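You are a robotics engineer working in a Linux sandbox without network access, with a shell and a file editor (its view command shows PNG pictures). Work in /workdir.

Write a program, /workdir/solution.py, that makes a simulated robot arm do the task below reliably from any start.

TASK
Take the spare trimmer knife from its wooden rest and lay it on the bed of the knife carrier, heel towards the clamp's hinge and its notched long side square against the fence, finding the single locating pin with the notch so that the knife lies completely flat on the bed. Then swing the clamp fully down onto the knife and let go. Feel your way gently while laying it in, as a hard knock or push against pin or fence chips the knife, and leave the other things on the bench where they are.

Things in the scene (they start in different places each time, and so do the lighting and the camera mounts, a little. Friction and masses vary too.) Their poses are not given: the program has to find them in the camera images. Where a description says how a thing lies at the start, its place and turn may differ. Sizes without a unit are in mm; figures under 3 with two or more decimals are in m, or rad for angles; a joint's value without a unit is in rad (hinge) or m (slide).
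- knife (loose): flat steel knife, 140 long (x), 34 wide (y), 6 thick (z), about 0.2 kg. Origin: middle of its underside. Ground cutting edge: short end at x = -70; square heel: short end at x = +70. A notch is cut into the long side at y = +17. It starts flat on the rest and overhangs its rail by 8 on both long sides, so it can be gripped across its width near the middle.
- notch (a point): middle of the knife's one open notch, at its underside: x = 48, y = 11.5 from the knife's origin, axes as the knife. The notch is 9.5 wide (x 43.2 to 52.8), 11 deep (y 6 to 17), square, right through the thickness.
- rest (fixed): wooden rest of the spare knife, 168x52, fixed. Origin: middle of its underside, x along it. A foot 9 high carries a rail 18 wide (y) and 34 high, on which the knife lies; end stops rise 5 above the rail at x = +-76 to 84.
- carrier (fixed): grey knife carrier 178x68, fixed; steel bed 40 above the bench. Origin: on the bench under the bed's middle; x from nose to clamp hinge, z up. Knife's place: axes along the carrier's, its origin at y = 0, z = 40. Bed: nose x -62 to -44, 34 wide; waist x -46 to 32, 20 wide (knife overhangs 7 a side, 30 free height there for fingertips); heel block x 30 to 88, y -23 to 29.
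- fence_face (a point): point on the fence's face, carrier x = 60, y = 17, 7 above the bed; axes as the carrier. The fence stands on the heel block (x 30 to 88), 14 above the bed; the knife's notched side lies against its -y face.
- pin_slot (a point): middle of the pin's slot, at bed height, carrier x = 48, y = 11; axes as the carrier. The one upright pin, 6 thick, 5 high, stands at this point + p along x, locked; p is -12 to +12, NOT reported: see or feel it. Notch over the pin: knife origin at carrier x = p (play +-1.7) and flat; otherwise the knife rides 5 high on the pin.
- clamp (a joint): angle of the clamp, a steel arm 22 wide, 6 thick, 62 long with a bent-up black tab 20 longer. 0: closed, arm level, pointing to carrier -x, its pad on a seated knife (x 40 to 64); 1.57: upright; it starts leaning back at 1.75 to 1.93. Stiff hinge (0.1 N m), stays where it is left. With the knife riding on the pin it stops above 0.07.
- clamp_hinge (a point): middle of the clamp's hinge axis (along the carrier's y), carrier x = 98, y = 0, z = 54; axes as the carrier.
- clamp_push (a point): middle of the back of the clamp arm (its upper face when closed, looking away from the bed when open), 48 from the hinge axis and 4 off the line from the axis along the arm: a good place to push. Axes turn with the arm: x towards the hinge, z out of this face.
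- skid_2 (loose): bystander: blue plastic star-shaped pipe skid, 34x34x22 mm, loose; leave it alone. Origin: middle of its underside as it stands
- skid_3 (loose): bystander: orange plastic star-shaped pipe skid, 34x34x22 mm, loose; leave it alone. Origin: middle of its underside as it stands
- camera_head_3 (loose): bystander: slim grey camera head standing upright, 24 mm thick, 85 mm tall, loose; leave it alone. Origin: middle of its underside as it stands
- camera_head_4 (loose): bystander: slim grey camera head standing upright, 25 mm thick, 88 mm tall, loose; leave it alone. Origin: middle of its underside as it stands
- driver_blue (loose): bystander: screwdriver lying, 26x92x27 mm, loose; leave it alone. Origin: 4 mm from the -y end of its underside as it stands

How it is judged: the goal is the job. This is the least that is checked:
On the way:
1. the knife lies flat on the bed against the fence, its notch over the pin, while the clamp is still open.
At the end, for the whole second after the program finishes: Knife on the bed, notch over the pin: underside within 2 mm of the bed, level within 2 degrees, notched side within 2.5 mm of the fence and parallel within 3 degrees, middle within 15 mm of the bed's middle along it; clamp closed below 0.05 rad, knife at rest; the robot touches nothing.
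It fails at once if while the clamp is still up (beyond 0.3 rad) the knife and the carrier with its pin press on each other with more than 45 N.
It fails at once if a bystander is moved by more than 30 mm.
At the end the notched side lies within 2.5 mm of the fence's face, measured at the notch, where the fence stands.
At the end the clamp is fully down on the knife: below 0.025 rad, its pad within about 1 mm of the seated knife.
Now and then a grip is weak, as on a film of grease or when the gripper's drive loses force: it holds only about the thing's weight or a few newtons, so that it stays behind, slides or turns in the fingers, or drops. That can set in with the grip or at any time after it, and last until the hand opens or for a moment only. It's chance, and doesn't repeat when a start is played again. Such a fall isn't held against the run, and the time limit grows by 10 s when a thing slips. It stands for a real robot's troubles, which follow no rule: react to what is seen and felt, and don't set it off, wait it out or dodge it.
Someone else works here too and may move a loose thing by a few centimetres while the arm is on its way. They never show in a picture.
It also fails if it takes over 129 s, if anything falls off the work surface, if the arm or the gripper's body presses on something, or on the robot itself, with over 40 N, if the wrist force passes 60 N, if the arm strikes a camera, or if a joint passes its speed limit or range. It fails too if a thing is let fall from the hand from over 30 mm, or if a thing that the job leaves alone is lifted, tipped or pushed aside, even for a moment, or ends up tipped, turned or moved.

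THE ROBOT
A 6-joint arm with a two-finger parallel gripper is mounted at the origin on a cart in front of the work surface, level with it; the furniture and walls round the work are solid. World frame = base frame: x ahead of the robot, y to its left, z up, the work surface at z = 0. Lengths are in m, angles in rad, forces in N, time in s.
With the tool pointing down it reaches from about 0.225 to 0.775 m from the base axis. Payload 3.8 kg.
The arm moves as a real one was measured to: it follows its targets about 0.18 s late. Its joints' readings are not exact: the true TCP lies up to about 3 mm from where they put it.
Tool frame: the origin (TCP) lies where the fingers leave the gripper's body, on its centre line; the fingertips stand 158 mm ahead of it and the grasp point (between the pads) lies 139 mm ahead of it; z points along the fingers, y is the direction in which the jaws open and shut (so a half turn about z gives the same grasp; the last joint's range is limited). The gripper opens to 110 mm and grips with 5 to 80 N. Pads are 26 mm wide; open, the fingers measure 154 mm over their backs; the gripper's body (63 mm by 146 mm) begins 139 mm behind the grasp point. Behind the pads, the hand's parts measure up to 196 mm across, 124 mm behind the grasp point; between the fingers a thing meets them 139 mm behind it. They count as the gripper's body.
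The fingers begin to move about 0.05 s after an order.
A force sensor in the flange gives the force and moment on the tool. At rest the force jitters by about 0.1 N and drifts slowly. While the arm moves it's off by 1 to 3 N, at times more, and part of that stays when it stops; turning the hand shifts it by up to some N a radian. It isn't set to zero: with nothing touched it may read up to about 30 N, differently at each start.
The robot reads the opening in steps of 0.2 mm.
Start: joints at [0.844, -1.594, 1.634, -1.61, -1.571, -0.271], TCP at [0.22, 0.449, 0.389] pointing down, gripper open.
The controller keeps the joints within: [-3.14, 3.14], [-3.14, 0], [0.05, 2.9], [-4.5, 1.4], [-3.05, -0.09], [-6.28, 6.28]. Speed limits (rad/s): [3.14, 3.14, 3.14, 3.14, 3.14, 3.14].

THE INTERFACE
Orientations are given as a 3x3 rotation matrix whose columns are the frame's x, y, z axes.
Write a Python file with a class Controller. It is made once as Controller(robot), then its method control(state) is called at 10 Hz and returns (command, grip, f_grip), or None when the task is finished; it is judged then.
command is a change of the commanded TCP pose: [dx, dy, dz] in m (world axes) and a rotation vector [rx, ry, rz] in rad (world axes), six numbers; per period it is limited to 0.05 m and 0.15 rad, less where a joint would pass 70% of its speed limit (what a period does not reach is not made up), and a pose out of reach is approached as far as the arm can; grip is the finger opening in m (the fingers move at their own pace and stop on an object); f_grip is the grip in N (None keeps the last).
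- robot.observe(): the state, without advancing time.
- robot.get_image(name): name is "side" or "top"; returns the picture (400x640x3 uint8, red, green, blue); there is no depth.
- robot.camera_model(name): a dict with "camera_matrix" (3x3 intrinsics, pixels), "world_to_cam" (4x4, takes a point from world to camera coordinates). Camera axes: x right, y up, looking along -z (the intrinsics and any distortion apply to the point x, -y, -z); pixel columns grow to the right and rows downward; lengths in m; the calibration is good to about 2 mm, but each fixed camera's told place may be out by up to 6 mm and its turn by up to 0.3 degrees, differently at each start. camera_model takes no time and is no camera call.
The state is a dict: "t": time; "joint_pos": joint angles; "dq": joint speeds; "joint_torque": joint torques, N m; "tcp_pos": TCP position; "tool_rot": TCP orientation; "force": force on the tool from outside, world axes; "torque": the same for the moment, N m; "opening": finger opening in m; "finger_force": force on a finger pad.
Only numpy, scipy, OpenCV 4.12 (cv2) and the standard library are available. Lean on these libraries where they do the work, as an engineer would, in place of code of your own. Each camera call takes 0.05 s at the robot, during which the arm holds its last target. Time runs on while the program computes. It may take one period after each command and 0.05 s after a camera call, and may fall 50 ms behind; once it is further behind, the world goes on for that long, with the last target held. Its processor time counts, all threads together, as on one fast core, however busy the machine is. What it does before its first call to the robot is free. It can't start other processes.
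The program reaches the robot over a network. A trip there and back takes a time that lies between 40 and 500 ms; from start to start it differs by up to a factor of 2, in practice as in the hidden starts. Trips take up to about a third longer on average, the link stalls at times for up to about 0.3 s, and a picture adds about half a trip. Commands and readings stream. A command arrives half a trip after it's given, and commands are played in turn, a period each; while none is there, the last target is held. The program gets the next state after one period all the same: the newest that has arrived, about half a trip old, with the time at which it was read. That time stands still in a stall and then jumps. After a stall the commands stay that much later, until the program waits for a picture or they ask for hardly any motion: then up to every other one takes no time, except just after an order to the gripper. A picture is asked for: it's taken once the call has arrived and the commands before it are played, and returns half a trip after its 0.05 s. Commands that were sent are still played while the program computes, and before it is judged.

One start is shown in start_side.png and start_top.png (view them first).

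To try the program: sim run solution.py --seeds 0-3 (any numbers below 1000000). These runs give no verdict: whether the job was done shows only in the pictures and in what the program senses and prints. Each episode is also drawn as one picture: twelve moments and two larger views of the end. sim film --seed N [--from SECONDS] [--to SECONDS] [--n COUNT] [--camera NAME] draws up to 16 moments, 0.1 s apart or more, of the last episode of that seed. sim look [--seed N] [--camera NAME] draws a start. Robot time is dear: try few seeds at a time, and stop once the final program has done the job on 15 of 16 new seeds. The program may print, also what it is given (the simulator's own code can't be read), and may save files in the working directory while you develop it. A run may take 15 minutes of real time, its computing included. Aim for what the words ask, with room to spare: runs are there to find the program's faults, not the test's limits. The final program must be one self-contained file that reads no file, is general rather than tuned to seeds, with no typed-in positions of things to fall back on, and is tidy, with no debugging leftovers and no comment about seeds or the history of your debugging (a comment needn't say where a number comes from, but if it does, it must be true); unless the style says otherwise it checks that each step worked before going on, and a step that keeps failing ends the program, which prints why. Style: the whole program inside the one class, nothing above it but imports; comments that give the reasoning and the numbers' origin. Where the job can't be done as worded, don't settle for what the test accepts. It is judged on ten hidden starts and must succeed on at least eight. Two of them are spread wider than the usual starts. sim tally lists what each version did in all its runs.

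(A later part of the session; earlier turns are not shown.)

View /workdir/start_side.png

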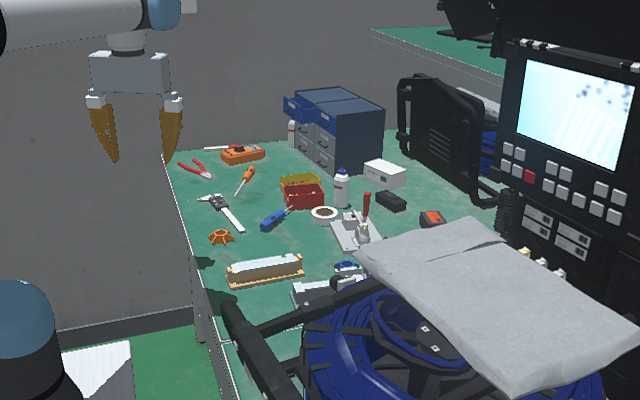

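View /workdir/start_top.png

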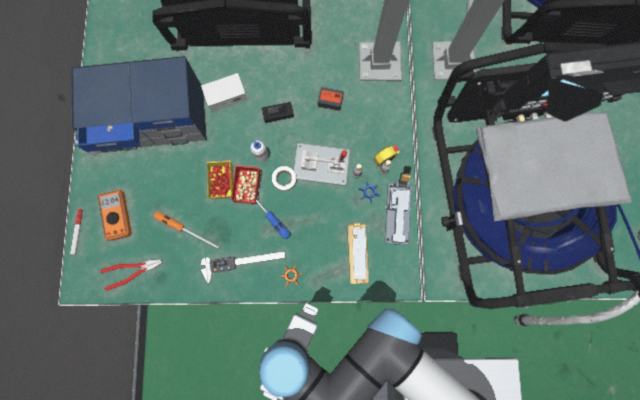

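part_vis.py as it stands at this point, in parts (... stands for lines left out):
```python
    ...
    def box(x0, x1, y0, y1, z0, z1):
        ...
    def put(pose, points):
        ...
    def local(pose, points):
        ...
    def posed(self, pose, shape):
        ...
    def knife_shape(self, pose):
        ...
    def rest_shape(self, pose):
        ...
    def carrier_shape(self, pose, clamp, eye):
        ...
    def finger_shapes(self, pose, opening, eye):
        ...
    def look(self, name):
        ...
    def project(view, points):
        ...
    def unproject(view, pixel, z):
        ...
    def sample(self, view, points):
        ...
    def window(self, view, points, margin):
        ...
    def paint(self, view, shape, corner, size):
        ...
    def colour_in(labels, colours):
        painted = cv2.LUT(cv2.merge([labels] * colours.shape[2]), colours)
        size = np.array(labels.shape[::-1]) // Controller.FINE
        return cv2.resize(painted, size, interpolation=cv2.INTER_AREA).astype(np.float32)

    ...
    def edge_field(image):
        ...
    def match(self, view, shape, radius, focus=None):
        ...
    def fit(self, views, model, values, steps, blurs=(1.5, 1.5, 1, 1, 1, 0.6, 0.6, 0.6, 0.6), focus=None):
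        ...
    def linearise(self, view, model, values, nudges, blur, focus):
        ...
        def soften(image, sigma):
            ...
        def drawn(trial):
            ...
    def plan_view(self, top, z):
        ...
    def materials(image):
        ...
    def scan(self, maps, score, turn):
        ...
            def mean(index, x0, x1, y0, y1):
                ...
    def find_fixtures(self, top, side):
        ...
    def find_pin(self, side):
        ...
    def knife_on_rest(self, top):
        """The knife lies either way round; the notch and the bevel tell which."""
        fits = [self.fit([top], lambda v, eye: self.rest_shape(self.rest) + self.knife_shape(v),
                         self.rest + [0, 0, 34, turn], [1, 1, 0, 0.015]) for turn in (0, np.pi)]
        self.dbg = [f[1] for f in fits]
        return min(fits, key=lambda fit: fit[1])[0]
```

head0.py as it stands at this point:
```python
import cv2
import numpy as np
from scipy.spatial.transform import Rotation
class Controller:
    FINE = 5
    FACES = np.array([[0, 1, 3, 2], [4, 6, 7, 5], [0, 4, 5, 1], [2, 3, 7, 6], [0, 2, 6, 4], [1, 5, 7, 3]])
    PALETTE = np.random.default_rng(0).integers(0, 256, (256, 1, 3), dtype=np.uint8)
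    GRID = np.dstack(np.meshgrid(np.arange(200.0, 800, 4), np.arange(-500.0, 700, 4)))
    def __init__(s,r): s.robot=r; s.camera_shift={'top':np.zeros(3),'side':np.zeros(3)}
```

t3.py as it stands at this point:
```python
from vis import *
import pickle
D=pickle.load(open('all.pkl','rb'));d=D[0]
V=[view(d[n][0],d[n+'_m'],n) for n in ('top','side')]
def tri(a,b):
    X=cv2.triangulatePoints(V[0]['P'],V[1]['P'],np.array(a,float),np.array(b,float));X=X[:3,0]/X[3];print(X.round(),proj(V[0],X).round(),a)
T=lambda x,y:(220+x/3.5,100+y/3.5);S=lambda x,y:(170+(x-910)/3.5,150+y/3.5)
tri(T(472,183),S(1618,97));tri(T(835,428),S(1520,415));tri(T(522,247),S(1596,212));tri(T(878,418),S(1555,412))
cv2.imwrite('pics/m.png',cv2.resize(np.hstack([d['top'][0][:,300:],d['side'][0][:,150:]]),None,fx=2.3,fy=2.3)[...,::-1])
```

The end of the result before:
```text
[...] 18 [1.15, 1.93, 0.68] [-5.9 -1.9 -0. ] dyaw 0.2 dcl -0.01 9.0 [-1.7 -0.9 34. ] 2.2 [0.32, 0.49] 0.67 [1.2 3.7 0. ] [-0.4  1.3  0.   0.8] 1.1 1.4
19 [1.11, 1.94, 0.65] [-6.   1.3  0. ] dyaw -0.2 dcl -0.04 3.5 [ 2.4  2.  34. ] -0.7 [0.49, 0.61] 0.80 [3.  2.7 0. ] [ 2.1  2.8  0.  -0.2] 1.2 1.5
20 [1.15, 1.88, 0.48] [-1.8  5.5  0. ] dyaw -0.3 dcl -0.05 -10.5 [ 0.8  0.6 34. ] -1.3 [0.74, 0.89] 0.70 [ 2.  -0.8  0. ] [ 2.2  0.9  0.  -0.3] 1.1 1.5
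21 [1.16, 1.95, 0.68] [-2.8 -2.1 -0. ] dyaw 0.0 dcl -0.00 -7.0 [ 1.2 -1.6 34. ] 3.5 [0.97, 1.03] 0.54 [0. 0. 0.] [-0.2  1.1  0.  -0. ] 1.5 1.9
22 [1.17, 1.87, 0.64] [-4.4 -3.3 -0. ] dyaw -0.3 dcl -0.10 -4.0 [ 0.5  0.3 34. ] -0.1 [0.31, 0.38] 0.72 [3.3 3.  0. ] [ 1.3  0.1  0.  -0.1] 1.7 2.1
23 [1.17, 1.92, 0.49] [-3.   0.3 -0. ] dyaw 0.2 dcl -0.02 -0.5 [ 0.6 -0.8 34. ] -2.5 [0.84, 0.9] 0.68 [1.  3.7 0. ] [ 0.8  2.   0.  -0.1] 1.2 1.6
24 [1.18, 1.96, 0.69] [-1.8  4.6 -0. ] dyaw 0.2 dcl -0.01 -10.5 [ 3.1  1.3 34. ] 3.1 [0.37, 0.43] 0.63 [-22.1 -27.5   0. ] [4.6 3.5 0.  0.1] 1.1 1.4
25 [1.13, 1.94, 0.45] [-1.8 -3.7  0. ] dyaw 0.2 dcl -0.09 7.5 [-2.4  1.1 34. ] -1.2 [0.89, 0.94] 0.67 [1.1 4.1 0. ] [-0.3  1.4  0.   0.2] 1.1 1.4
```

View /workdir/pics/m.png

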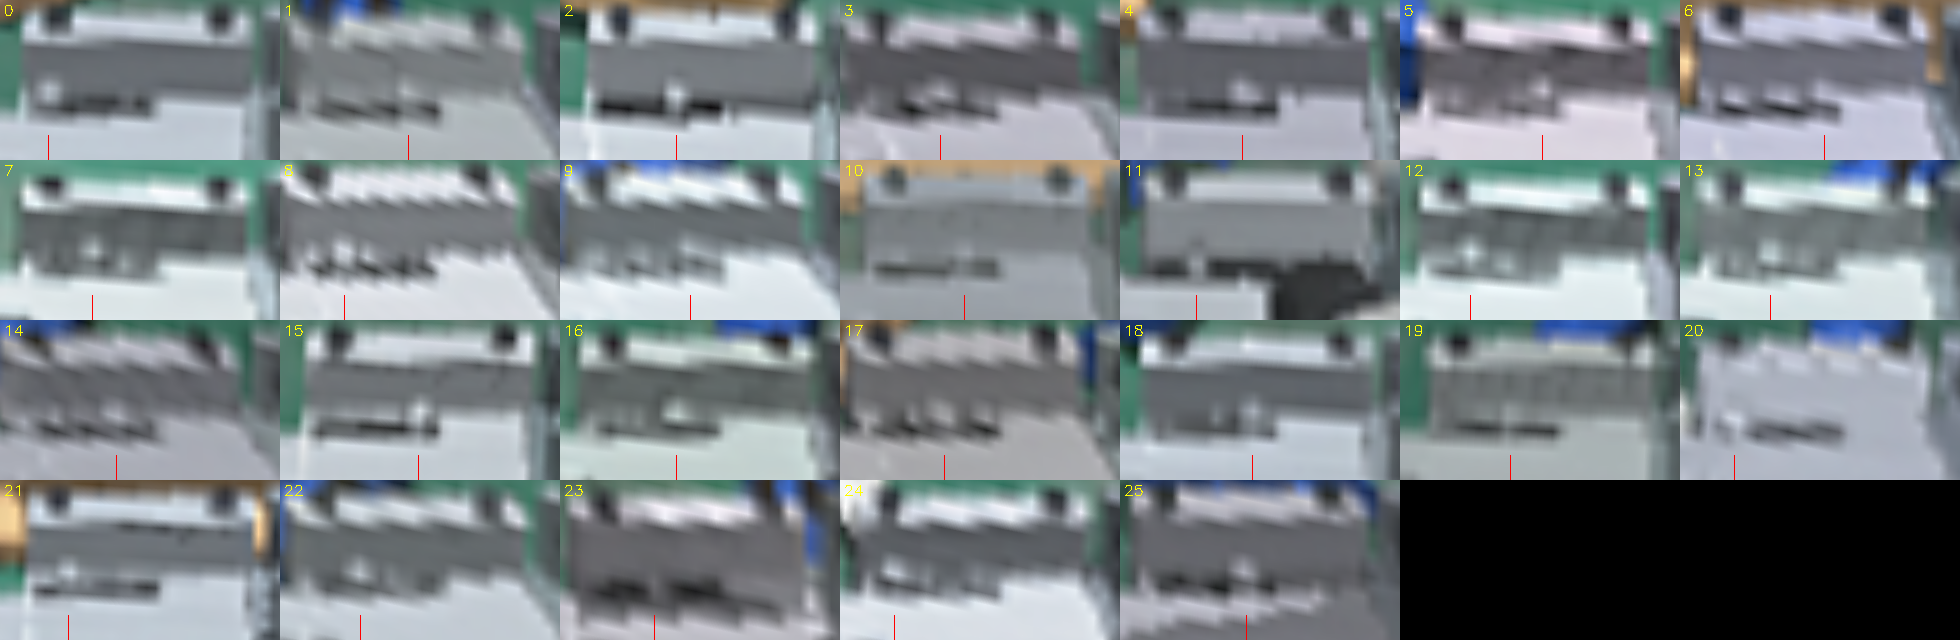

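```bash
cd /workdir; cat > part_head.py <<'E'
import cv2
import numpy as np
from scipy.optimize import linprog
from scipy.spatial.transform import Rotation


class Controller:
    """Lays the spare knife on the carrier, notch over the pin, and closes the clamp.

    Lengths are in mm. Everything is placed in the scene frame, which is the world as the top
    camera tells it. That is out by up to a centimetre, so the side camera is aligned with it on
    the carrier, and the hand by one side picture of the fingers and one touch on the bed. Fence,
    bed and pin are then found by feel. Steps are generators that yield one command a period.
    """

    # From the task's description.
    TIP = 158.0                  # fingertips ahead of the TCP
    RAIL, BED = 34.0, 40.0       # heights on which the knife lies
    PIN_TOP, FENCE_TOP = 45.0, 54.0
    HINGE = np.array([98.0, 0.0, 54.0])

    DEPTH = 8.0                  # fingertips below the knife: still above the bed while feeling for the fence
    CARRY = 100.0                # knife's underside on the way: the fingertips clear the 88 mm camera heads
    CLEAR = 150.0                # empty fingertips on the way: the open clamp reaches to 135
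    OPEN = 52.0                  # 9 mm to spare on either side of the knife
    GRIP = 40.0                  # N; the pin's 48 mm lever must not turn the knife in the pads
    TOUCH = 2.5                  # N; measured creeping through the air, the force wanders by up to 1 N
    # A command shows in the readings up to a second later, so a feeling move may only lead the
    # last reading by so many mm. At the measured 13 N/mm downwards and 5 N/mm sideways, that
    # holds a touch to about half of the 45 N that chip the knife, whatever the link does.
    LEAD_DOWN, LEAD_SIDE = 1.4, 2.5
    TRIES = 4

    FINE = 5                     # models are drawn this much finer than the pictures
    FACES = np.array([[0, 1, 3, 2], [4, 6, 7, 5], [0, 4, 5, 1], [2, 3, 7, 6], [0, 2, 6, 4], [1, 5, 7, 3]])
    PALETTE = np.random.default_rng(0).integers(0, 256, (256, 1, 3), dtype=np.uint8)  # tells faces apart
    GRID = np.dstack(np.meshgrid(np.arange(200.0, 800, 4), np.arange(-500.0, 700, 4)))  # bench within reach
    TOOL = np.diag([-1.0, 1.0, -1.0])   # tool axes at yaw 0: fingers down, jaws along y

    def __init__(self, robot):
        cv2.setNumThreads(1)
        self.robot = robot
        self.camera_shift = {"top": np.zeros(3), "side": np.zeros(3)}
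        self.bias = np.zeros(3)          # where the robot reads its fingertips, less where they are
        self.opening, self.grip = 110.0, self.GRIP
        self.steps = self.job()

    def control(self, state):
        self.state = state
        try:
            return next(self.steps)
        except StopIteration:
            return None
        except RuntimeError as reason:
            self.say(f"stopped: {reason}")
            return None

    def say(self, text):
        print(f"{self.state['t']:5.1f} s  {text}")

    # ------------------------------------------------------------------ the job

    def job(self):
        # self.hand is the commanded pose of the point between the fingertips: x, y, z, yaw, pitch.
        rotation = self.state["tool_rot"] @ self.TOOL
        self.hand = np.r_[self.tip(), np.arctan2(rotation[1, 0], rotation[0, 0]), 0]
        self.sent = self.state["tcp_pos"], self.state["tool_rot"]
        self.park = self.hand.copy()

        self.first_top, side = self.look("top"), self.look("side")
        self.find_fixtures(self.first_top, side)
        self.pin = self.find_pin(side)
        knife = self.knife_on_rest(self.first_top)
        self.say(f"carrier at {self.carrier.round(2)}, pin near {self.pin:+.1f}, knife at {knife.round(2)}")
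        yield from self.calibrate()

        for _ in range(self.TRIES):
            if knife is None:
                knife = yield from self.search_knife()
            lifted = yield from self.pick(knife)
            if lifted and (yield from self.lay_in()):
                break
            knife = None
        else:
            raise RuntimeError("the knife could not be laid in")
        yield from self.close_clamp()
        self.say("done: knife seated, clamp down")

    def calibrate(self):
        """One side picture puts the fingertips on a line of sight; the bed's height says where."""
        self.opening = 0
        yield from self.move(self.on_carrier(-5, 0, self.CLEAR), 300)
        yield from self.move(self.on_carrier(-5, 0, self.BED + 14))
        yield from self.wait(4)
        side = self.look("side")
        focus = self.put(self.hand, self.box(-13, 13, -8, 8, 0, 30))
        score, move = self.match(side, self.finger_shapes(self.hand, 0, side["eye"]), 10, focus)
        if score < 0.3:
            raise RuntimeError("I can't make out the fingers")
        seen, _ = self.fit([side], lambda v, eye: self.finger_shapes(v, 0, eye), self.hand + np.r_[move, 0, 0],
                           [1, 1, 0, 0, 0], (1, 1, 0.6, 0.6, 0.6, 0.6), focus + move)
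        self.rebase(seen[:3] - self.hand[:3])
        sight = seen[:3] - side["eye"]

        yield from self.move(self.on_carrier(-5, 0, self.BED + 4.5))   # the readings err by up to 3
        if not (yield from self.feel([0, 0, -1], 10, 2)):
            raise RuntimeError("the bed is not where I saw it")
        self.rebase(sight / sight[2] * (self.BED - self.contact[2]))
        self.say(f"hand calibrated, readings are off by {self.bias.round(1)}")

    def pick(self, knife):
        """Grips the knife across its width and lifts it. False if it is not in the hand then."""
        self.last_yaw = knife[3]
        grasp = self.choose_grasp(knife)
        above = grasp + [0, 0, self.DEPTH + 16, 0, 0]
        yield from self.rise(self.CLEAR)
        self.opening = self.OPEN
        yield from self.move(np.r_[grasp[:2], self.CLEAR, grasp[3:]], 250)
        yield from self.move(above + [0, 0, 25, 0, 0])
        yield from self.wait(2)
        if self.has_moved(knife):
            self.say("the knife is no longer where I saw it")
            return False
        yield from self.move(above - [0, 0, 6, 0, 0])
        if (yield from self.feel([0, 0, -1], self.hand[2] - grasp[2], 3.5)):
            # On the bench that is the bench itself; higher up, the fingers are on something.
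            yield from self.move(self.hand + [0, 0, 0.6, 0, 0])
            if self.contact[2] > grasp[2] + self.DEPTH - 2:
                self.say("the fingers met something above the knife")
                return False
        self.expected = np.r_[self.local(self.hand, knife[:3]), 0, 0] * [1, 0, 1, 0, 0]
        yield from self.close_hand()
        if self.holding():
            yield from self.rise(self.CARRY - self.DEPTH, 120)
            yield from self.wait(2)
        if not self.holding():
            self.say("the knife is not in the hand")
        return self.holding()

    def lay_in(self):
        """Carries the knife over, seats it and lets go. False if it is lost on the way."""
        # Pull back level with the bed first, or the heel would sweep through the open clamp.
        x, y, _ = self.local(self.carrier, self.hand[:3])
        height = self.CARRY - self.DEPTH
        if x > self.pin + 10:
            yield from self.move(self.on_carrier(self.pin, y, height))
        for _ in range(self.TRIES):
            yield from self.move(self.on_carrier(self.pin, -4, height))
            yield from self.wait(4)
            self.last_yaw = self.carrier[3]
            side = self.look("side")
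            yield from self.settle()
            if not self.holding():
                break
            self.held = self.knife_in_hand(side)
            self.say(f"knife in the hand at {self.held.round(3)}")
            if (yield from self.seat()):
                yield from self.open_hand()
                return True
            if not self.holding():
                break
            self.say("not seated: setting the knife down for a fresh grip")
            yield from self.regrip()
        self.say("the knife is lost from the hand")
        return False

    def seat(self):
        """Fence first, at a height that clears the pin; then down, with the notch over the pin."""
        along, across = self.axes()
        x = np.clip(self.pin, *self.travel())
        yield from self.move(self.knife_at(x, -4, self.FENCE_TOP + 2), 100)
        if (yield from self.feel([0, 0, -1], 6, self.LEAD_SIDE)):
            return False
        if not (yield from self.feel(across, 9, self.LEAD_SIDE)):
            return False
        # The pads give about 0.5 before the touch is felt; stay just clear of the fence.
        y = self.knife_place(self.contact)[1] - 0.8
        self.say(f"fence felt at {y + 0.3:+.1f}")
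        yield from self.move(self.knife_at(x, y, self.PIN_TOP + 1.5))

        # Should the guess be wrong: a little towards the near end of the slot, then all of it.
        near = 1 if x > 0 else -1
        sweeps = list(np.clip([x + 4 * near, -14 * near, 14 * near], *self.travel()))
        for _ in range(2 * self.TRIES):
            if not (yield from self.feel([0, 0, -1], self.knife_place()[2] - self.BED + 3, self.LEAD_DOWN)):
                return False
            x, _, z = self.knife_place(self.contact)
            self.say(f"knife touches down at x {x:+.1f}, {z - self.BED:+.1f} above the bed")
            if z < (self.BED + self.PIN_TOP) / 2:
                break
            if not (yield from self.slide_on_pin(sweeps)):
                return False
        else:
            return False

        # Proof that the pin is in the notch: drawn towards the nose, the knife catches within
        # the 3.5 of play. Nothing else stands in that way.
        yield from self.move(self.knife_at(x, y, z + 0.8))
        if not (yield from self.feel(-along, 5.5, self.LEAD_SIDE)):
            return False
        self.pin = self.knife_place(self.contact)[0] + 0.5 + 1.7
        self.say(f"pin felt in the notch at {self.pin:+.1f}")
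        yield from self.move(self.knife_at(self.pin, y + 0.6, z))
        return self.holding()

    def slide_on_pin(self, sweeps):
        """Slides the knife on the pin's top, lightly pressed, until the notch takes the load off."""
        along, _ = self.axes()
        unloaded = self.zero
        yield from self.move(self.hand - [0, 0, 0.4, 0, 0])
        while sweeps:
            way = sweeps[0] - self.knife_place()[0]
            direction = np.sign(way) * along

            def fell_in():
                force = self.state["force"] - unloaded
                return force[2] < self.TOUCH / 2 or -force @ direction > 3 * self.TOUCH

            if (yield from self.feel(direction, abs(way), self.LEAD_SIDE, fell_in)):
                yield from self.move(self.hand + np.r_[direction + [0, 0, 0.8], 0, 0])
                return True
            sweeps.pop(0)
        return False

    def regrip(self):
        """Sets the knife down on the carrier and takes it anew: a weak grip ends with opening."""
        yield from self.feel([0, 0, -1], max(self.knife_place()[2] - self.BED, 0), self.LEAD_DOWN)
        x, y, _ = self.knife_place()
        yield from self.open_hand()
        yield from self.move(self.on_carrier(np.clip(x, -14, 14), min(y, 0), self.BED - self.DEPTH + 1))
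        self.expected = np.array([0, 0, self.DEPTH, 0, 0])
        yield from self.wait(2)
        yield from self.close_hand()
        yield from self.move(self.on_carrier(np.clip(x, -14, 14), min(y, 0) - 1.5, self.FENCE_TOP))

    def search_knife(self):
        """Back to the first pose, so that pictures differ from the first only by what has moved."""
        yield from self.open_hand()
        yield from self.rise(self.CLEAR)
        yield from self.move(self.park, 300)
        yield from self.wait(3)
        knife = self.find_knife(self.look("top"))
        self.say(f"knife found at {knife.round(2)}")
        return knife

    def close_clamp(self):
        """Pushes the clamp over with the shut fingertips, their front corner on the arm's back."""
        def pushing(angle):
            # 57 from the hinge, on the arm's back: short of the tab, which starts at 62.
            corner = self.put(np.r_[self.HINGE, 0, angle], [-57, 0, 4])
            return self.on_carrier(*corner + [13, 0, 0])

        # Behind the tab's end (80 out, 14 back from the arm's line), and over the camera heads.
        behind = self.put(np.r_[self.HINGE, 0, self.clamp], [-80, 0, 14])[0] + 13 + 7
        upright = pushing(np.pi / 2)
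        yield from self.rise(self.CLEAR)
        self.opening = 0
        yield from self.move(self.on_carrier(behind, 0, self.CLEAR))
        yield from self.move(self.on_carrier(behind, 0, upright[2]), 100)
        yield from self.move(upright, 50)
        # The arc ends above the 0.07 rad or more at which a knife on the pin would stop the clamp.
        for angle in np.linspace(np.pi / 2, 0.13, 22):
            yield self.send(pushing(angle))
        yield from self.move(np.r_[pushing(0)[:2], self.hand[2:]])
        for _ in range(2):
            # The hinge's friction takes 2 N here, so 8 N mean that the pad is on the knife.
            down = yield from self.feel([0, 0, -1], 12, self.LEAD_DOWN,
                                        lambda: (self.state["force"] - self.zero)[2] > 8)
            gap = self.tip()[2] - pushing(0)[2]
            if down:
                break
        yield from self.rise(self.CLEAR - 30)
        self.say(f"clamp stops {gap:+.1f} from its closed height")
        if not down or abs(gap) > 2:
            raise RuntimeError("the clamp is not down on a seated knife")

    # ------------------------------------------------------------------ hand and knife on the carrier

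    def axes(self):
        return np.transpose(Rotation.from_euler("z", self.carrier[3]).as_matrix())[:2]

    def on_carrier(self, x, y, z):
        return np.r_[self.put(self.carrier, [x, y, z]), self.carrier[3], 0]

    def knife_at(self, x, y, z):
        """The hand pose that holds the knife level with its origin there on the carrier."""
        pose = self.on_carrier(x, y, z) - [0, 0, 0, 0, self.held[4]]
        return np.r_[self.put(pose, -self.held[:3]), pose[3:]]

    def knife_place(self, tip=None):
        """The held knife's origin on the carrier, for the commanded or the given fingertips."""
        hand = self.hand if tip is None else np.r_[tip, self.hand[3:]]
        return self.local(self.carrier, self.put(hand, self.held[:3]))

    def travel(self):
        """The knife's range along the bed in which the 26 wide pads stay beside the waist."""
        offset = -self.local(self.carrier, self.knife_at(0, 0, 0)[:3])[0]
        return max(-44 + 15 + offset, -15), min(30 - 15 + offset, 15)

    def holding(self):
        """The pads give up to 5 on the 34 wide knife; empty, the fingers close to 15."""
        return 26 < self.state["opening"] * 1000 < 37

    def close_hand(self):
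        self.opening = 15
        for _ in range(20):
            yield self.send(self.hand)
            if self.state["opening"] < 0.036 and (self.state["finger_force"] > self.grip / 2 or not self.holding()):
                break
        yield from self.wait(1)

    def open_hand(self):
        self.opening = self.OPEN
        for _ in range(20):
            yield self.send(self.hand)
            if self.state["opening"] * 1000 > self.OPEN - 4:
                return
        raise RuntimeError("the hand does not open")

    # ------------------------------------------------------------------ motion

    def tip(self):
        """Where the last reading puts the fingertips."""
        return self.state["tcp_pos"] * 1000 + self.TIP * self.state["tool_rot"][:, 2] - self.bias

    def rebase(self, error):
        """The fingertips turn out to be this far from where they were thought to be."""
        self.bias = self.bias - error
        self.hand = self.hand + np.r_[error, 0, 0]

    def send(self, hand):
        self.hand = np.array(hand, float)
        position = (self.put(self.hand, [0, 0, self.TIP]) + self.bias) / 1000
        rotation = Rotation.from_euler("ZY", self.hand[3:]).as_matrix() @ self.TOOL
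        command = np.r_[position - self.sent[0], Rotation.from_matrix(rotation @ self.sent[1].T).as_rotvec()]
        self.sent = position, rotation
        return command, self.opening / 1000, self.grip

    def wait(self, periods):
        for _ in range(periods):
            yield self.send(self.hand)

    def move(self, goal, speed=180):
        """A straight move, easing in and out. Its peaks stay well inside the controller's limits,
        as what those cut off would be lost."""
        start, way = self.hand, goal - self.hand
        seconds = max(np.linalg.norm(way[:3]) / speed, np.abs(way[3:]).max() / 0.7)
        periods = int(10 * seconds + min(3, 1 + np.linalg.norm(way[:3]) / 3))
        for share in np.arange(1, periods + 1) / periods:
            yield self.send(start + way * (1 - np.cos(np.pi * share)) / 2)

    def rise(self, height, speed=180):
        yield from self.move(np.r_[self.hand[:2], max(height, self.hand[2]), self.hand[3:]], speed)

    def settle(self):
        """Waits until the readings show the arm at its target; returns the mean force there."""
        forces, time = [], None
        for _ in range(40):
            yield self.send(self.hand)
            if self.state["t"] != time and np.linalg.norm(self.tip() - self.hand[:3]) < 0.7:
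                forces.append(self.state["force"])
            time = self.state["t"]
            if len(forces) == 3:
                return np.mean(forces[1:], 0)
        raise RuntimeError("the arm is held back from its target")

    def feel(self, direction, distance, lead, felt=None):
        """Creeps along until something is felt, and then stops where the readings were at that
        moment (self.contact). False if nothing is felt within the distance."""
        direction = np.array(direction, float)
        self.zero = yield from self.settle()
        felt = felt or (lambda: (self.zero - self.state["force"]) @ direction > self.TOUCH)
        start, commanded = self.hand, 0.0
        for _ in range(int(30 + 20 * distance / lead)):
            reached = (self.tip() - start[:3]) @ direction
            if felt():
                self.contact = self.tip()
                yield self.send(start + np.r_[reached * direction, 0, 0])
                return True
            if reached > distance - 0.4:
                return False
            commanded = min(np.clip(reached + lead, commanded, commanded + lead / 4), distance)
            yield self.send(start + np.r_[commanded * direction, 0, 0])
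        raise RuntimeError("the arm makes no headway")

E
python3 - <<'E'
s=open('/workdir/part_vis.py').read().replace("        self.dbg = [f[1] for f in fits]\n","")
open('/workdir/part_vis.py','w').write(s)
E
cat > part_tail.py <<'E'

    def has_moved(self, knife):
        """Whether the side camera sees the knife clearly better somewhere else near by."""
        side = self.look("side")
        shape = self.knife_shape(knife)
        there, _ = self.match(side, shape, 3)
        elsewhere, _ = self.match(side, shape, 25)
        self.say(f"DBG moved {there:.2f} {elsewhere:.2f}")
        return elsewhere > there + 0.15

    def knife_in_hand(self, side):
        """The knife's pose in the hand. The pads leave it free only to slide and to pitch."""
        def model(held, eye):
            far, near = self.finger_shapes(self.hand, 32, eye)
            return [far, *self.posed(self.hand, self.knife_shape(held)), near]

        def refine(held):
            focus = self.put(self.hand, self.put(held, self.box(-70, 70, -17, 17, 0, 6)))
            held, _ = self.fit([side], model, held, [1, 0, 1, 0, 0.015], (1.5, 1, 1, 0.6, 0.6, 0.6), focus)
            return self.match(side, self.posed(self.hand, self.knife_shape(held)), 0)[0], held

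        def coarse(pitch):
            held = self.expected + [0, 0, 0, 0, pitch]
            score, move = self.match(side, self.posed(self.hand, self.knife_shape(held)), 12)
            eye, seen = self.local(self.hand, [side["eye"], self.put(self.hand, held[:3]) + move])
            return score, np.r_[eye + (seen - eye) * eye[1] / (eye[1] - seen[1]), 0, pitch]

        score, held = refine(self.expected)
        rough_score, rough = max((coarse(pitch) for pitch in np.radians(np.arange(-45, 46, 3))), key=lambda c: c[0])
        self.say(f"DBG inhand {score:.2f} {held.round(3)} {rough_score:.2f} {rough.round(3)}")
        if rough_score > score + 0.1:
            score, held = refine(rough)
        # Within the picture's own error, height and pitch are better known from the pick.
        if abs(held[2] - self.expected[2]) < 2 and abs(held[4]) < 0.025:
            held[2], held[4] = self.expected[2], 0
        return held

    def find_knife(self, top):
        """The knife wherever it has come to lie: steel grey where the first picture differs."""
        now, before = self.plan_view(top, 25), self.plan_view(self.first_top, 25)
        changed = np.clip((np.abs(now - before).max(2) - 8) / 12, 0, 1)
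        floor = np.dstack([self.GRID, np.zeros(self.GRID.shape[:2])])
        at_rest = (np.abs(self.local(self.rest, floor)[..., :2]) < [80, 26]).all(2)
        at_carrier = self.relief(floor) >= self.BED   # steel on steel may show no change
        likely = self.materials(now)[0] * np.maximum(changed, np.maximum(at_rest, 0.5 * at_carrier))
        score, knife = self.scan([likely], lambda mean: mean(0, -68, 68, -15, 15) - 0.2 * (
            mean(0, -68, 68, 22, 30) + mean(0, -68, 68, -30, -22)), np.pi / 2)
        if score < 0.4:
            raise RuntimeError("I can't find the knife")
        # A fall does not swing the knife end for end.
        knife[3] = self.last_yaw + (knife[3] - self.last_yaw + np.pi / 2) % np.pi - np.pi / 2

        def model(pose, eye):
            return self.rest_shape(self.rest) + self.carrier_shape(self.carrier, self.clamp, eye) + self.knife_shape(pose)

        knife = np.r_[knife[:2], 19, knife[3], 0, 0]
        for _ in range(3):
            lying = self.lying(knife)
            lying[:3] = self.unproject(top, self.project(top, knife[:3]), lying[2])
            focus = self.put(lying, self.box(-70, 70, -17, 17, 0, 6))
            knife, misfit = self.fit([top], model, lying, [1, 1, 0, 0.015, 0, 0], (1.5, 1, 0.6, 0.6), focus)
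        turned = np.r_[self.put(knife, [0, 0, 6]), knife[3:] + [0, 0, np.pi]]
        _, misfit_turned = self.fit([top], model, turned, [1, 1, 0, 0.015, 0, 0], (1, 0.6, 0.6), focus)
        self.say(f"DBG find {score:.2f} {misfit:.2f} {misfit_turned:.2f}")
        if misfit_turned < misfit - 0.05:
            raise RuntimeError("the knife lies upside down")
        return knife

    def relief(self, points):
        """Height of the fixtures (the clamp aside) under the points."""
        height = np.zeros(points.shape[:-1])
        origin = np.zeros(4)
        for pose, shape in ((self.rest, self.rest_shape(origin)),
                            (self.carrier, self.carrier_shape(origin, np.pi / 2, np.ones(3)))):
            place = self.local(pose, points)[..., :2]
            for part, _ in shape:
                under = ((place >= part.min(0)[:2]) & (place <= part.max(0)[:2])).all(-1)
                height = np.maximum(height, under * part[:, 2].max())
        return height

    def lying(self, knife):
        """Height, pitch and roll at which the knife comes to rest there: its middle as low as
        the fixtures allow. Its outermost 3 mm are left out, for the picture's error."""
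        spots = np.array([[x, y, 0] for x in np.linspace(-67, 67, 28) for y in np.linspace(-14, 14, 8)])
        relief = self.relief(self.put(knife[:4], spots))
        z, slope_x, slope_y = linprog([1, 0, 0], -np.c_[np.ones(len(spots)), spots[:, :2]], -relief,
                                      bounds=[(0, None), (-1, 1), (-1, 1)]).x
        return np.r_[knife[:2], z, knife[3], -np.arctan(slope_x), np.arctan(slope_y)]

    def choose_grasp(self, knife):
        """The hand pose nearest the knife's middle at which the fingers get down beside it."""
        pose = np.r_[knife, 0][:5]
        # The fingers' backs widen by 0.4 mm for each mm above the tips.
        spots = np.array([[x, side * (self.OPEN / 2 + y), max(y - 2, 0) / 0.4] for x in (-14, -7, 0, 7, 14)
                          for side in (-1, 1) for y in (-8, 0, 3, 6, 10, 14, 20)])
        for x in sorted(range(-28, 29, 4), key=abs):
            grasp = np.r_[self.put(pose, [x, 0, -self.DEPTH]), pose[3:]]
            points = self.put(grasp, spots)
            blocked = max((self.relief(points) - points[:, 2]).max(), 0)
            if blocked < self.DEPTH + 1.5:
                return grasp + [0, 0, max(blocked - 1, 0), 0, 0]
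        raise RuntimeError("the knife lies where the fingers can't get at it")
E
cat > build.sh <<'E'
cat part_head.py part_vis.py part_tail.py > solution.py
sed 's/^class Controller:/class Base:/; s/Controller\.FINE/Base.FINE/' solution.py > dev.py; cat devhook.py >> dev.py
E
cat > devhook.py <<'E'


import pickle, os
class Controller(Base):
    def __init__(s, robot):
        super().__init__(robot); s.log=[]; s.pics=[]; s.notes=[]
    def look(s, name):
        v=super().look(name); s.pics.append((s.state['t'],name,dict(v,image=v['image'].astype(np.uint8)),s.hand.copy())); return v
    def control(s, st):
        r=super().control(st)
        s.log.append((st,s.hand.copy(),s.bias.copy()))
        if r is None:
            s.look('side'); s.look('top')
            os.makedirs('logs',exist_ok=True); n='logs/%03d.pkl'%len(os.listdir('logs')); print(n)
            pickle.dump({k:v for k,v in s.__dict__.items() if k not in('robot','steps')},open(n,'wb'))
        return r
E
sh build.sh; sim run dev.py --seeds 0-1
```

```text
seed 0: ran (54.32 s, 0.88 s of it while the program computed)
  peaks (forces smoothed over 0.04 s; joint_speed as a share of its limit): {'wrist_N': 17.49, 'joint_speed': 0.27}
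  printed:
      0.0 s  carrier at [ 4.1105e+02  2.2468e+02  0.0000e+00 -3.0000e-01], pin near -12.0, knife at [4.9322e+02 3.5141e+02 3.4000e+01 1.8000e-01]
     10.4 s  hand calibrated, readings are off by [-5.4 -3.8 -2.3]
     13.1 s  DBG moved 0.65 0.65
     24.4 s  DBG inhand 0.53 [0.962 0.    6.732 0.    0.008] 0.52 [-0.195  0.     5.652  0.     0.   ]
     24.4 s  knife in the hand at [0.962 0.    8.    0.    0.   ]
     31.4 s  fence felt at +2.9
     35.5 s  knife touches down at x -12.1, +1.4 above the bed
     37.5 s  pin felt in the notch at -12.0
     51.5 s  clamp stops -1.6 from its closed height
     51.5 s  done: knife seated, clamp down
    logs/001.pkl
seed 1: ran (56.68 s, 0.66 s of it while the program computed)
  peaks (forces smoothed over 0.04 s; joint_speed as a share of its limit): {'wrist_N': 16.15, 'joint_speed': 0.21}
  printed:
      0.0 s  carrier at [4.7864e+02 3.5231e+02 0.0000e+00 8.0000e-02], pin near +8.0, knife at [5.3233e+02 1.7020e+02 3.4000e+01 6.0000e-02]
     10.3 s  hand calibrated, readings are off by [ 2.4 -8.9 -2.4]
     13.1 s  DBG moved 0.49 0.49
     25.2 s  DBG inhand 0.38 [ 1.615e+00  0.000e+00  7.717e+00  0.000e+00 -2.000e-03] 0.38 [0. 0. 8. 0. 0.]
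     25.2 s  knife in the hand at [1.615 0.    8.    0.    0.   ]
     31.9 s  fence felt at +0.8
     37.2 s  knife touches down at x +8.3, -0.0 above the bed
     39.3 s  pin felt in the notch at +9.9
     53.6 s  clamp stops -0.4 from its closed height
     53.6 s  done: knife seated, clamp down
    logs/000.pkl
seed 0 drawn, picture: /workdir/pics/film_5_0.png
seed 1 drawn, picture: /workdir/pics/film_5_1.png
2 run
```

View /workdir/pics/film_5_1.png

```bash
cd /workdir; cat > ov.py <<'E'
import pickle,sys,numpy as np,cv2
from dev import Base
rows=[]
for n in sys.argv[1:]:
    d=pickle.load(open('logs/%03d.pkl'%int(n),'rb'));c=Base(None);c.__dict__.update(d);T=[]
    for t,name,v,h in d['pics'][2:]:
        m=c.project(v,c.put(c.carrier,[25,0,55])).astype(int)
        if name=='side' and np.linalg.norm(h[:2]-c.carrier[:2])>70 and h[2]<100: m=c.project(v,h[:3]).astype(int)
        T.append(cv2.resize(cv2.getRectSubPix(v['image'],(120,100),tuple(map(float,m))),None,fx=3,fy=3,interpolation=cv2.INTER_CUBIC))
    T=(T[:3]+T[-2:]) if len(T)>5 else T+[T[0]*0]*(5-len(T))
    rows.append(np.hstack(T))
cv2.imwrite('pics/m.png',np.vstack(rows)[...,::-1])
E
cat > tr.py <<'E'
import pickle,sys,numpy as np
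from dev import Base
np.set_printoptions(precision=1,suppress=True,linewidth=200,floatmode='fixed')
d=pickle.load(open('logs/%03d.pkl'%int(sys.argv[1]),'rb'));c=Base(None);c.__dict__.update(d);f0=None
for st,h,b in d['log'][::int(sys.argv[4])]:
    if float(sys.argv[2])<=st['t']<=float(sys.argv[3]):
        c.state=st;c.bias=b;f0=st['force'] if f0 is None else f0
        print('%.1f'%st['t'],c.local(c.carrier,h[:3]),c.local(c.carrier,c.tip()),c.local(c.carrier*[0,0,0,1],st['force']-f0),'%.1f %.0f'%(st['opening']*1000,st['finger_force']))
E
python3 ov.py 1 0; python3 tr.py 1 21 52 4
```

View /workdir/pics/m.png

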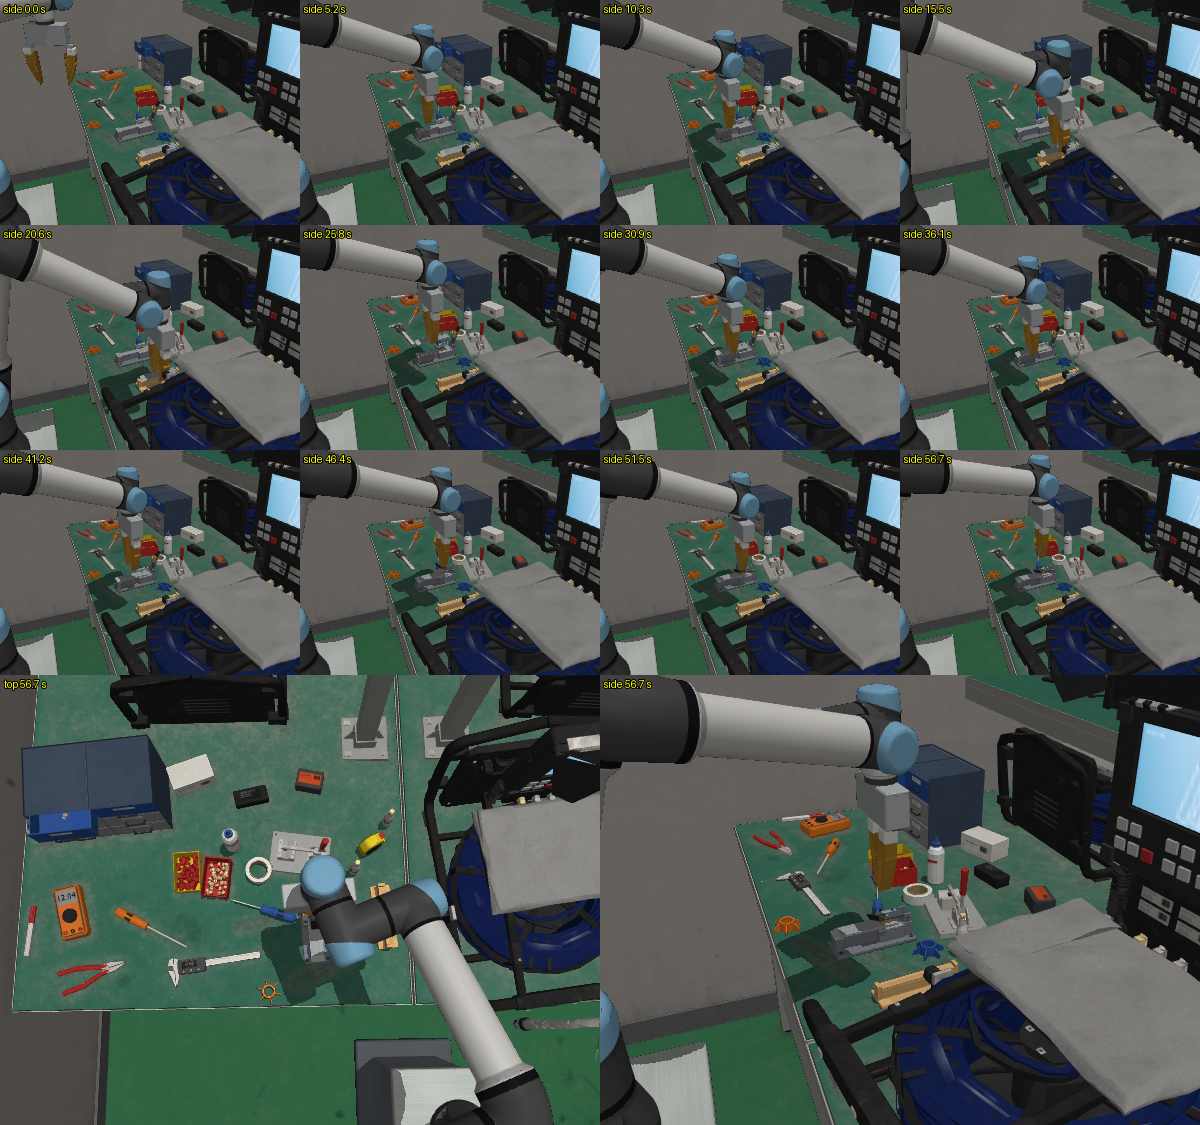

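```text
21.3 [ 19.3 145.3  92.0] [ 41.4 145.4  87.0] [0.0 0.0 0.0] 28.8 29
21.7 [-10.4 145.3  92.0] [ 38.3 145.2  91.7] [ 0.6 -0.6 -0.7] 28.8 29
22.0 [-12.0 119.5  92.0] [ 12.9 145.3  91.9] [ 1.5 -2.4  0.2] 28.8 29
22.5 [-12.0  39.6  92.0] [-10.9 143.9  91.8] [ 2.2 -3.6 -0.7] 28.8 29
22.8 [-12.0  -4.0  92.0] [-11.8 114.0  92.0] [ 2.3 -2.5 -0.8] 28.8 29
23.2 [-12.0  -4.0  92.0] [-11.5  33.0  92.2] [ 1.5 -4.9 -0.1] 28.8 29
24.4 [-12.0  -4.0  92.0] [-12.1  -4.1  91.9] [ 2.2 -3.9 -0.8] 28.8 29
24.8 [-12.6  -4.0  65.1] [-12.1  -4.1  91.9] [ 2.2 -4.2 -0.7] 28.8 29
25.2 [-13.0  -4.0  48.0] [-12.1  -4.0  88.2] [ 2.3 -4.4  0.7] 28.8 29
25.6 [-13.0  -4.0  48.0] [-12.8  -4.0  57.8] [ 2.6 -4.5 -1.0] 28.8 29
26.0 [-13.0  -4.0  48.0] [-13.1  -4.1  48.2] [ 2.1 -4.5 -0.0] 28.8 29
26.4 [-13.0  -4.0  46.1] [-13.1  -4.1  47.9] [ 2.1 -4.3 -0.0] 28.8 29
26.8 [-13.0  -4.0  45.0] [-13.1  -4.1  47.5] [ 2.2 -4.6  0.1] 28.8 29
27.2 [-13.0  -4.0  43.7] [-13.1  -4.1  45.5] [ 2.1 -4.3 -0.2] 28.8 29
27.6 [-13.0  -4.0  42.2] [-13.1  -4.1  44.7] [ 2.0 -4.1 -0.1] 28.8 29
28.0 [-13.0  -4.0  42.0] [-13.1  -4.1  43.0] [ 1.7 -4.5 -0.2] 28.8 29
28.3 [-13.0  -4.0  42.0] [-13.1  -4.1  42.0] [ 2.0 -4.1 -0.2] 28.8 29
28.8 [-13.0  -1.6  42.0] [-13.1  -4.1  41.9] [ 2.3 -4.1 -0.2] 28.8 29
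29.2 [-13.0  -1.0  42.0] [-13.1  -3.5  41.9] [ 2.2 -4.6 -0.1] 28.8 29
29.6 [-13.0   0.8  42.0] [-13.1  -1.7  41.9] [ 1.7 -4.4 -0.4] 28.8 29
30.0 [-13.0   1.7  42.0] [-13.1  -0.8  41.9] [ 2.0 -4.1 -0.4] 28.8 29
30.4 [-13.0   3.2  42.0] [-13.1   0.7  41.9] [ 2.3 -4.4 -0.5] 28.8 29
30.8 [-13.0   4.3  42.0] [-13.1   1.8  41.9] [ 2.1 -4.4 -0.3] 28.8 29
31.2 [-13.0   5.0  42.0] [-13.1   3.0  41.8] [ 1.7 -6.5 -0.2] 28.8 29
31.6 [-13.0   2.6  38.5] [-13.1   3.9  41.8] [ 1.8 -7.5 -0.1] 28.8 29
32.0 [-13.0   2.6  38.5] [-13.1   4.2  41.7] [ 2.0 -6.5 -0.3] 28.8 29
32.4 [-13.0   2.6  38.5] [-13.1   2.6  38.7] [ 1.9 -3.8 -0.2] 28.8 29
32.8 [-13.0   2.6  37.5] [-13.1   2.6  38.4] [ 1.9 -4.4 -0.1] 28.8 29
33.2 [-13.0   2.6  36.7] [-13.1   2.6  38.1] [ 2.2 -4.0 -0.1] 28.8 29
33.6 [-13.0   2.6  35.7] [-13.1   2.6  37.1] [ 2.3 -4.3 -0.2] 28.8 29
34.0 [-13.0   2.6  34.9] [-13.1   2.6  36.3] [ 2.2 -4.5 -0.1] 28.8 29
34.4 [-13.0   2.6  34.1] [-13.1   2.6  35.5] [ 2.5 -4.2 -0.1] 28.8 29
34.8 [-13.0   2.6  33.2] [-13.1   2.6  34.6] [ 2.4 -4.2  0.2] 28.8 29
35.2 [-13.0   2.6  32.4] [-13.1   2.6  33.8] [ 2.0 -4.2 -0.1] 28.8 29
35.6 [-13.0   2.6  34.2] [-13.0   2.6  33.1] [ 1.6 -4.8  2.9] 28.8 29
36.0 [-13.0   2.6  34.2] [-13.0   2.6  32.7] [ 2.0 -4.5  0.3] 28.8 29
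36.4 [-13.6   2.6  34.2] [-13.1   2.6  34.0] [ 2.3 -4.2 -0.3] 28.8 29
36.7 [-15.6   2.6  34.2] [-13.1   2.6  34.1] [ 2.1 -4.1 -0.2] 28.8 29
37.2 [-16.7   2.6  34.2] [-14.2   2.6  34.2] [ 4.6 -4.6 -0.3] 28.8 29
37.5 [-13.0   3.2  33.4] [-15.2   2.6  34.3] [ 5.2 -5.0  1.6] 28.8 29
38.0 [-13.0   3.2  33.4] [-16.5   2.6  34.4] [ 5.4 -5.0  2.5] 27.4 40
38.4 [-13.0   3.2  36.9] [-13.4   3.2  33.5] [ 2.5 -4.4  1.4] 51.3 0
38.8 [-13.0   3.2 101.8] [-13.0   3.2  33.4] [ 2.1 -4.1  1.4] 52.0 0
39.2 [-13.0   3.2 150.0] [-13.0   3.2  49.0] [ 1.1 -4.0 -0.6] 52.0 0
39.6 [ 29.6   2.4 150.0] [-12.4   3.6 110.6] [ 2.6 -3.9  0.9] 52.0 0
40.0 [114.8   0.8 150.0] [ -7.9   3.2 149.1] [ 1.1 -3.7  1.1] 2.3 0
40.4 [157.4   0.0 150.0] [ 51.3   2.4 150.4] [ 0.9 -3.9  1.4] 0.5 0
40.8 [157.4   0.0 120.8] [130.2   0.7 150.2] [ 2.5 -4.7  1.5] 0.5 0
41.2 [154.0  -0.0 111.0] [156.7   0.0 145.3] [ 1.9 -4.3  2.2] 0.5 0
41.6 [133.2  -0.0 111.0] [157.3  -0.0 116.8] [ 2.6 -4.6  1.1] 0.5 0
42.0 [115.9  -0.0 111.0] [150.1  -0.0 111.1] [ 2.8 -4.2  1.1] 0.5 0
42.4 [107.2  -0.0 111.0] [131.3   0.1 111.4] [ 4.7 -4.4  3.3] 0.5 1
42.8 [ 91.9  -0.0 107.8] [116.0   0.0 111.2] [ 4.0 -3.9  3.0] 0.5 1
43.1 [ 78.0   0.0 100.6] [105.7   0.0 110.9] [ 3.9 -4.1  2.5] 0.5 1
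43.6 [66.6  0.0 89.9] [ 88.8   0.0 106.6] [ 3.8 -4.4  2.1] 0.5 1
44.0 [58.5 -0.0 76.6] [75.7  0.0 98.7] [ 3.3 -5.3  3.5] 0.5 1
44.3 [54.0 -0.0 65.4] [67.1  0.0 90.3] [ 2.2 -4.4  3.0] 0.5 1
44.8 [54.0 -0.0 65.4] [57.8  0.0 74.5] [ 1.3 -4.5  3.4] 0.5 1
45.2 [54.0 -0.0 65.4] [54.2 -0.0 65.7] [ 1.9 -5.0  2.6] 0.5 1
45.6 [54.0 -0.0 64.3] [54.1 -0.0 65.4] [ 2.1 -5.0  2.7] 0.5 1
46.0 [54.0 -0.0 64.0] [54.1  0.0 65.4] [ 2.0 -4.7  2.8] 0.5 1
46.4 [54.0 -0.0 62.9] [54.0 -0.0 64.3] [ 1.5 -4.8  3.0] 0.5 1
46.8 [54.0 -0.0 62.3] [54.0  0.0 63.7] [ 1.2 -4.8  3.1] 0.5 1
47.2 [54.0 -0.0 61.4] [53.9  0.0 62.8] [ 0.9 -4.5  3.0] 0.5 1
47.6 [54.0 -0.0 60.6] [53.9  0.0 62.0] [ 0.8 -4.6  2.9] 0.5 1
48.0 [54.0 -0.0 59.9] [53.9  0.0 61.3] [ 0.8 -4.5  3.1] 0.5 1
48.3 [54.0 -0.0 59.2] [53.9  0.0 60.6] [ 1.0 -4.9  3.5] 0.5 1
48.8 [54.0 -0.0 58.4] [53.9  0.0 59.8] [ 0.8 -4.3  3.4] 0.5 1
49.2 [54.0 -0.0 57.5] [53.9  0.0 58.9] [ 0.2 -4.4  3.5] 0.5 1
49.6 [54.0 -0.0 56.9] [53.8  0.0 58.3] [ 0.4 -4.2  3.4] 0.5 1
50.0 [54.0 -0.0 56.1] [53.9  0.1 57.5] [-0.1 -4.8  5.4] 0.5 2
50.4 [54.0 -0.0 55.6] [54.0  0.1 57.0] [-0.5 -5.2  8.7] 0.5 3
50.7 [54.0 -0.0 56.5] [54.1  0.2 56.5] [-1.4 -5.5 11.1] 0.5 5
51.1 [ 54.0  -0.0 104.1] [54.2  0.2 56.2] [-2.1 -6.0 13.4] 0.5 6
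```

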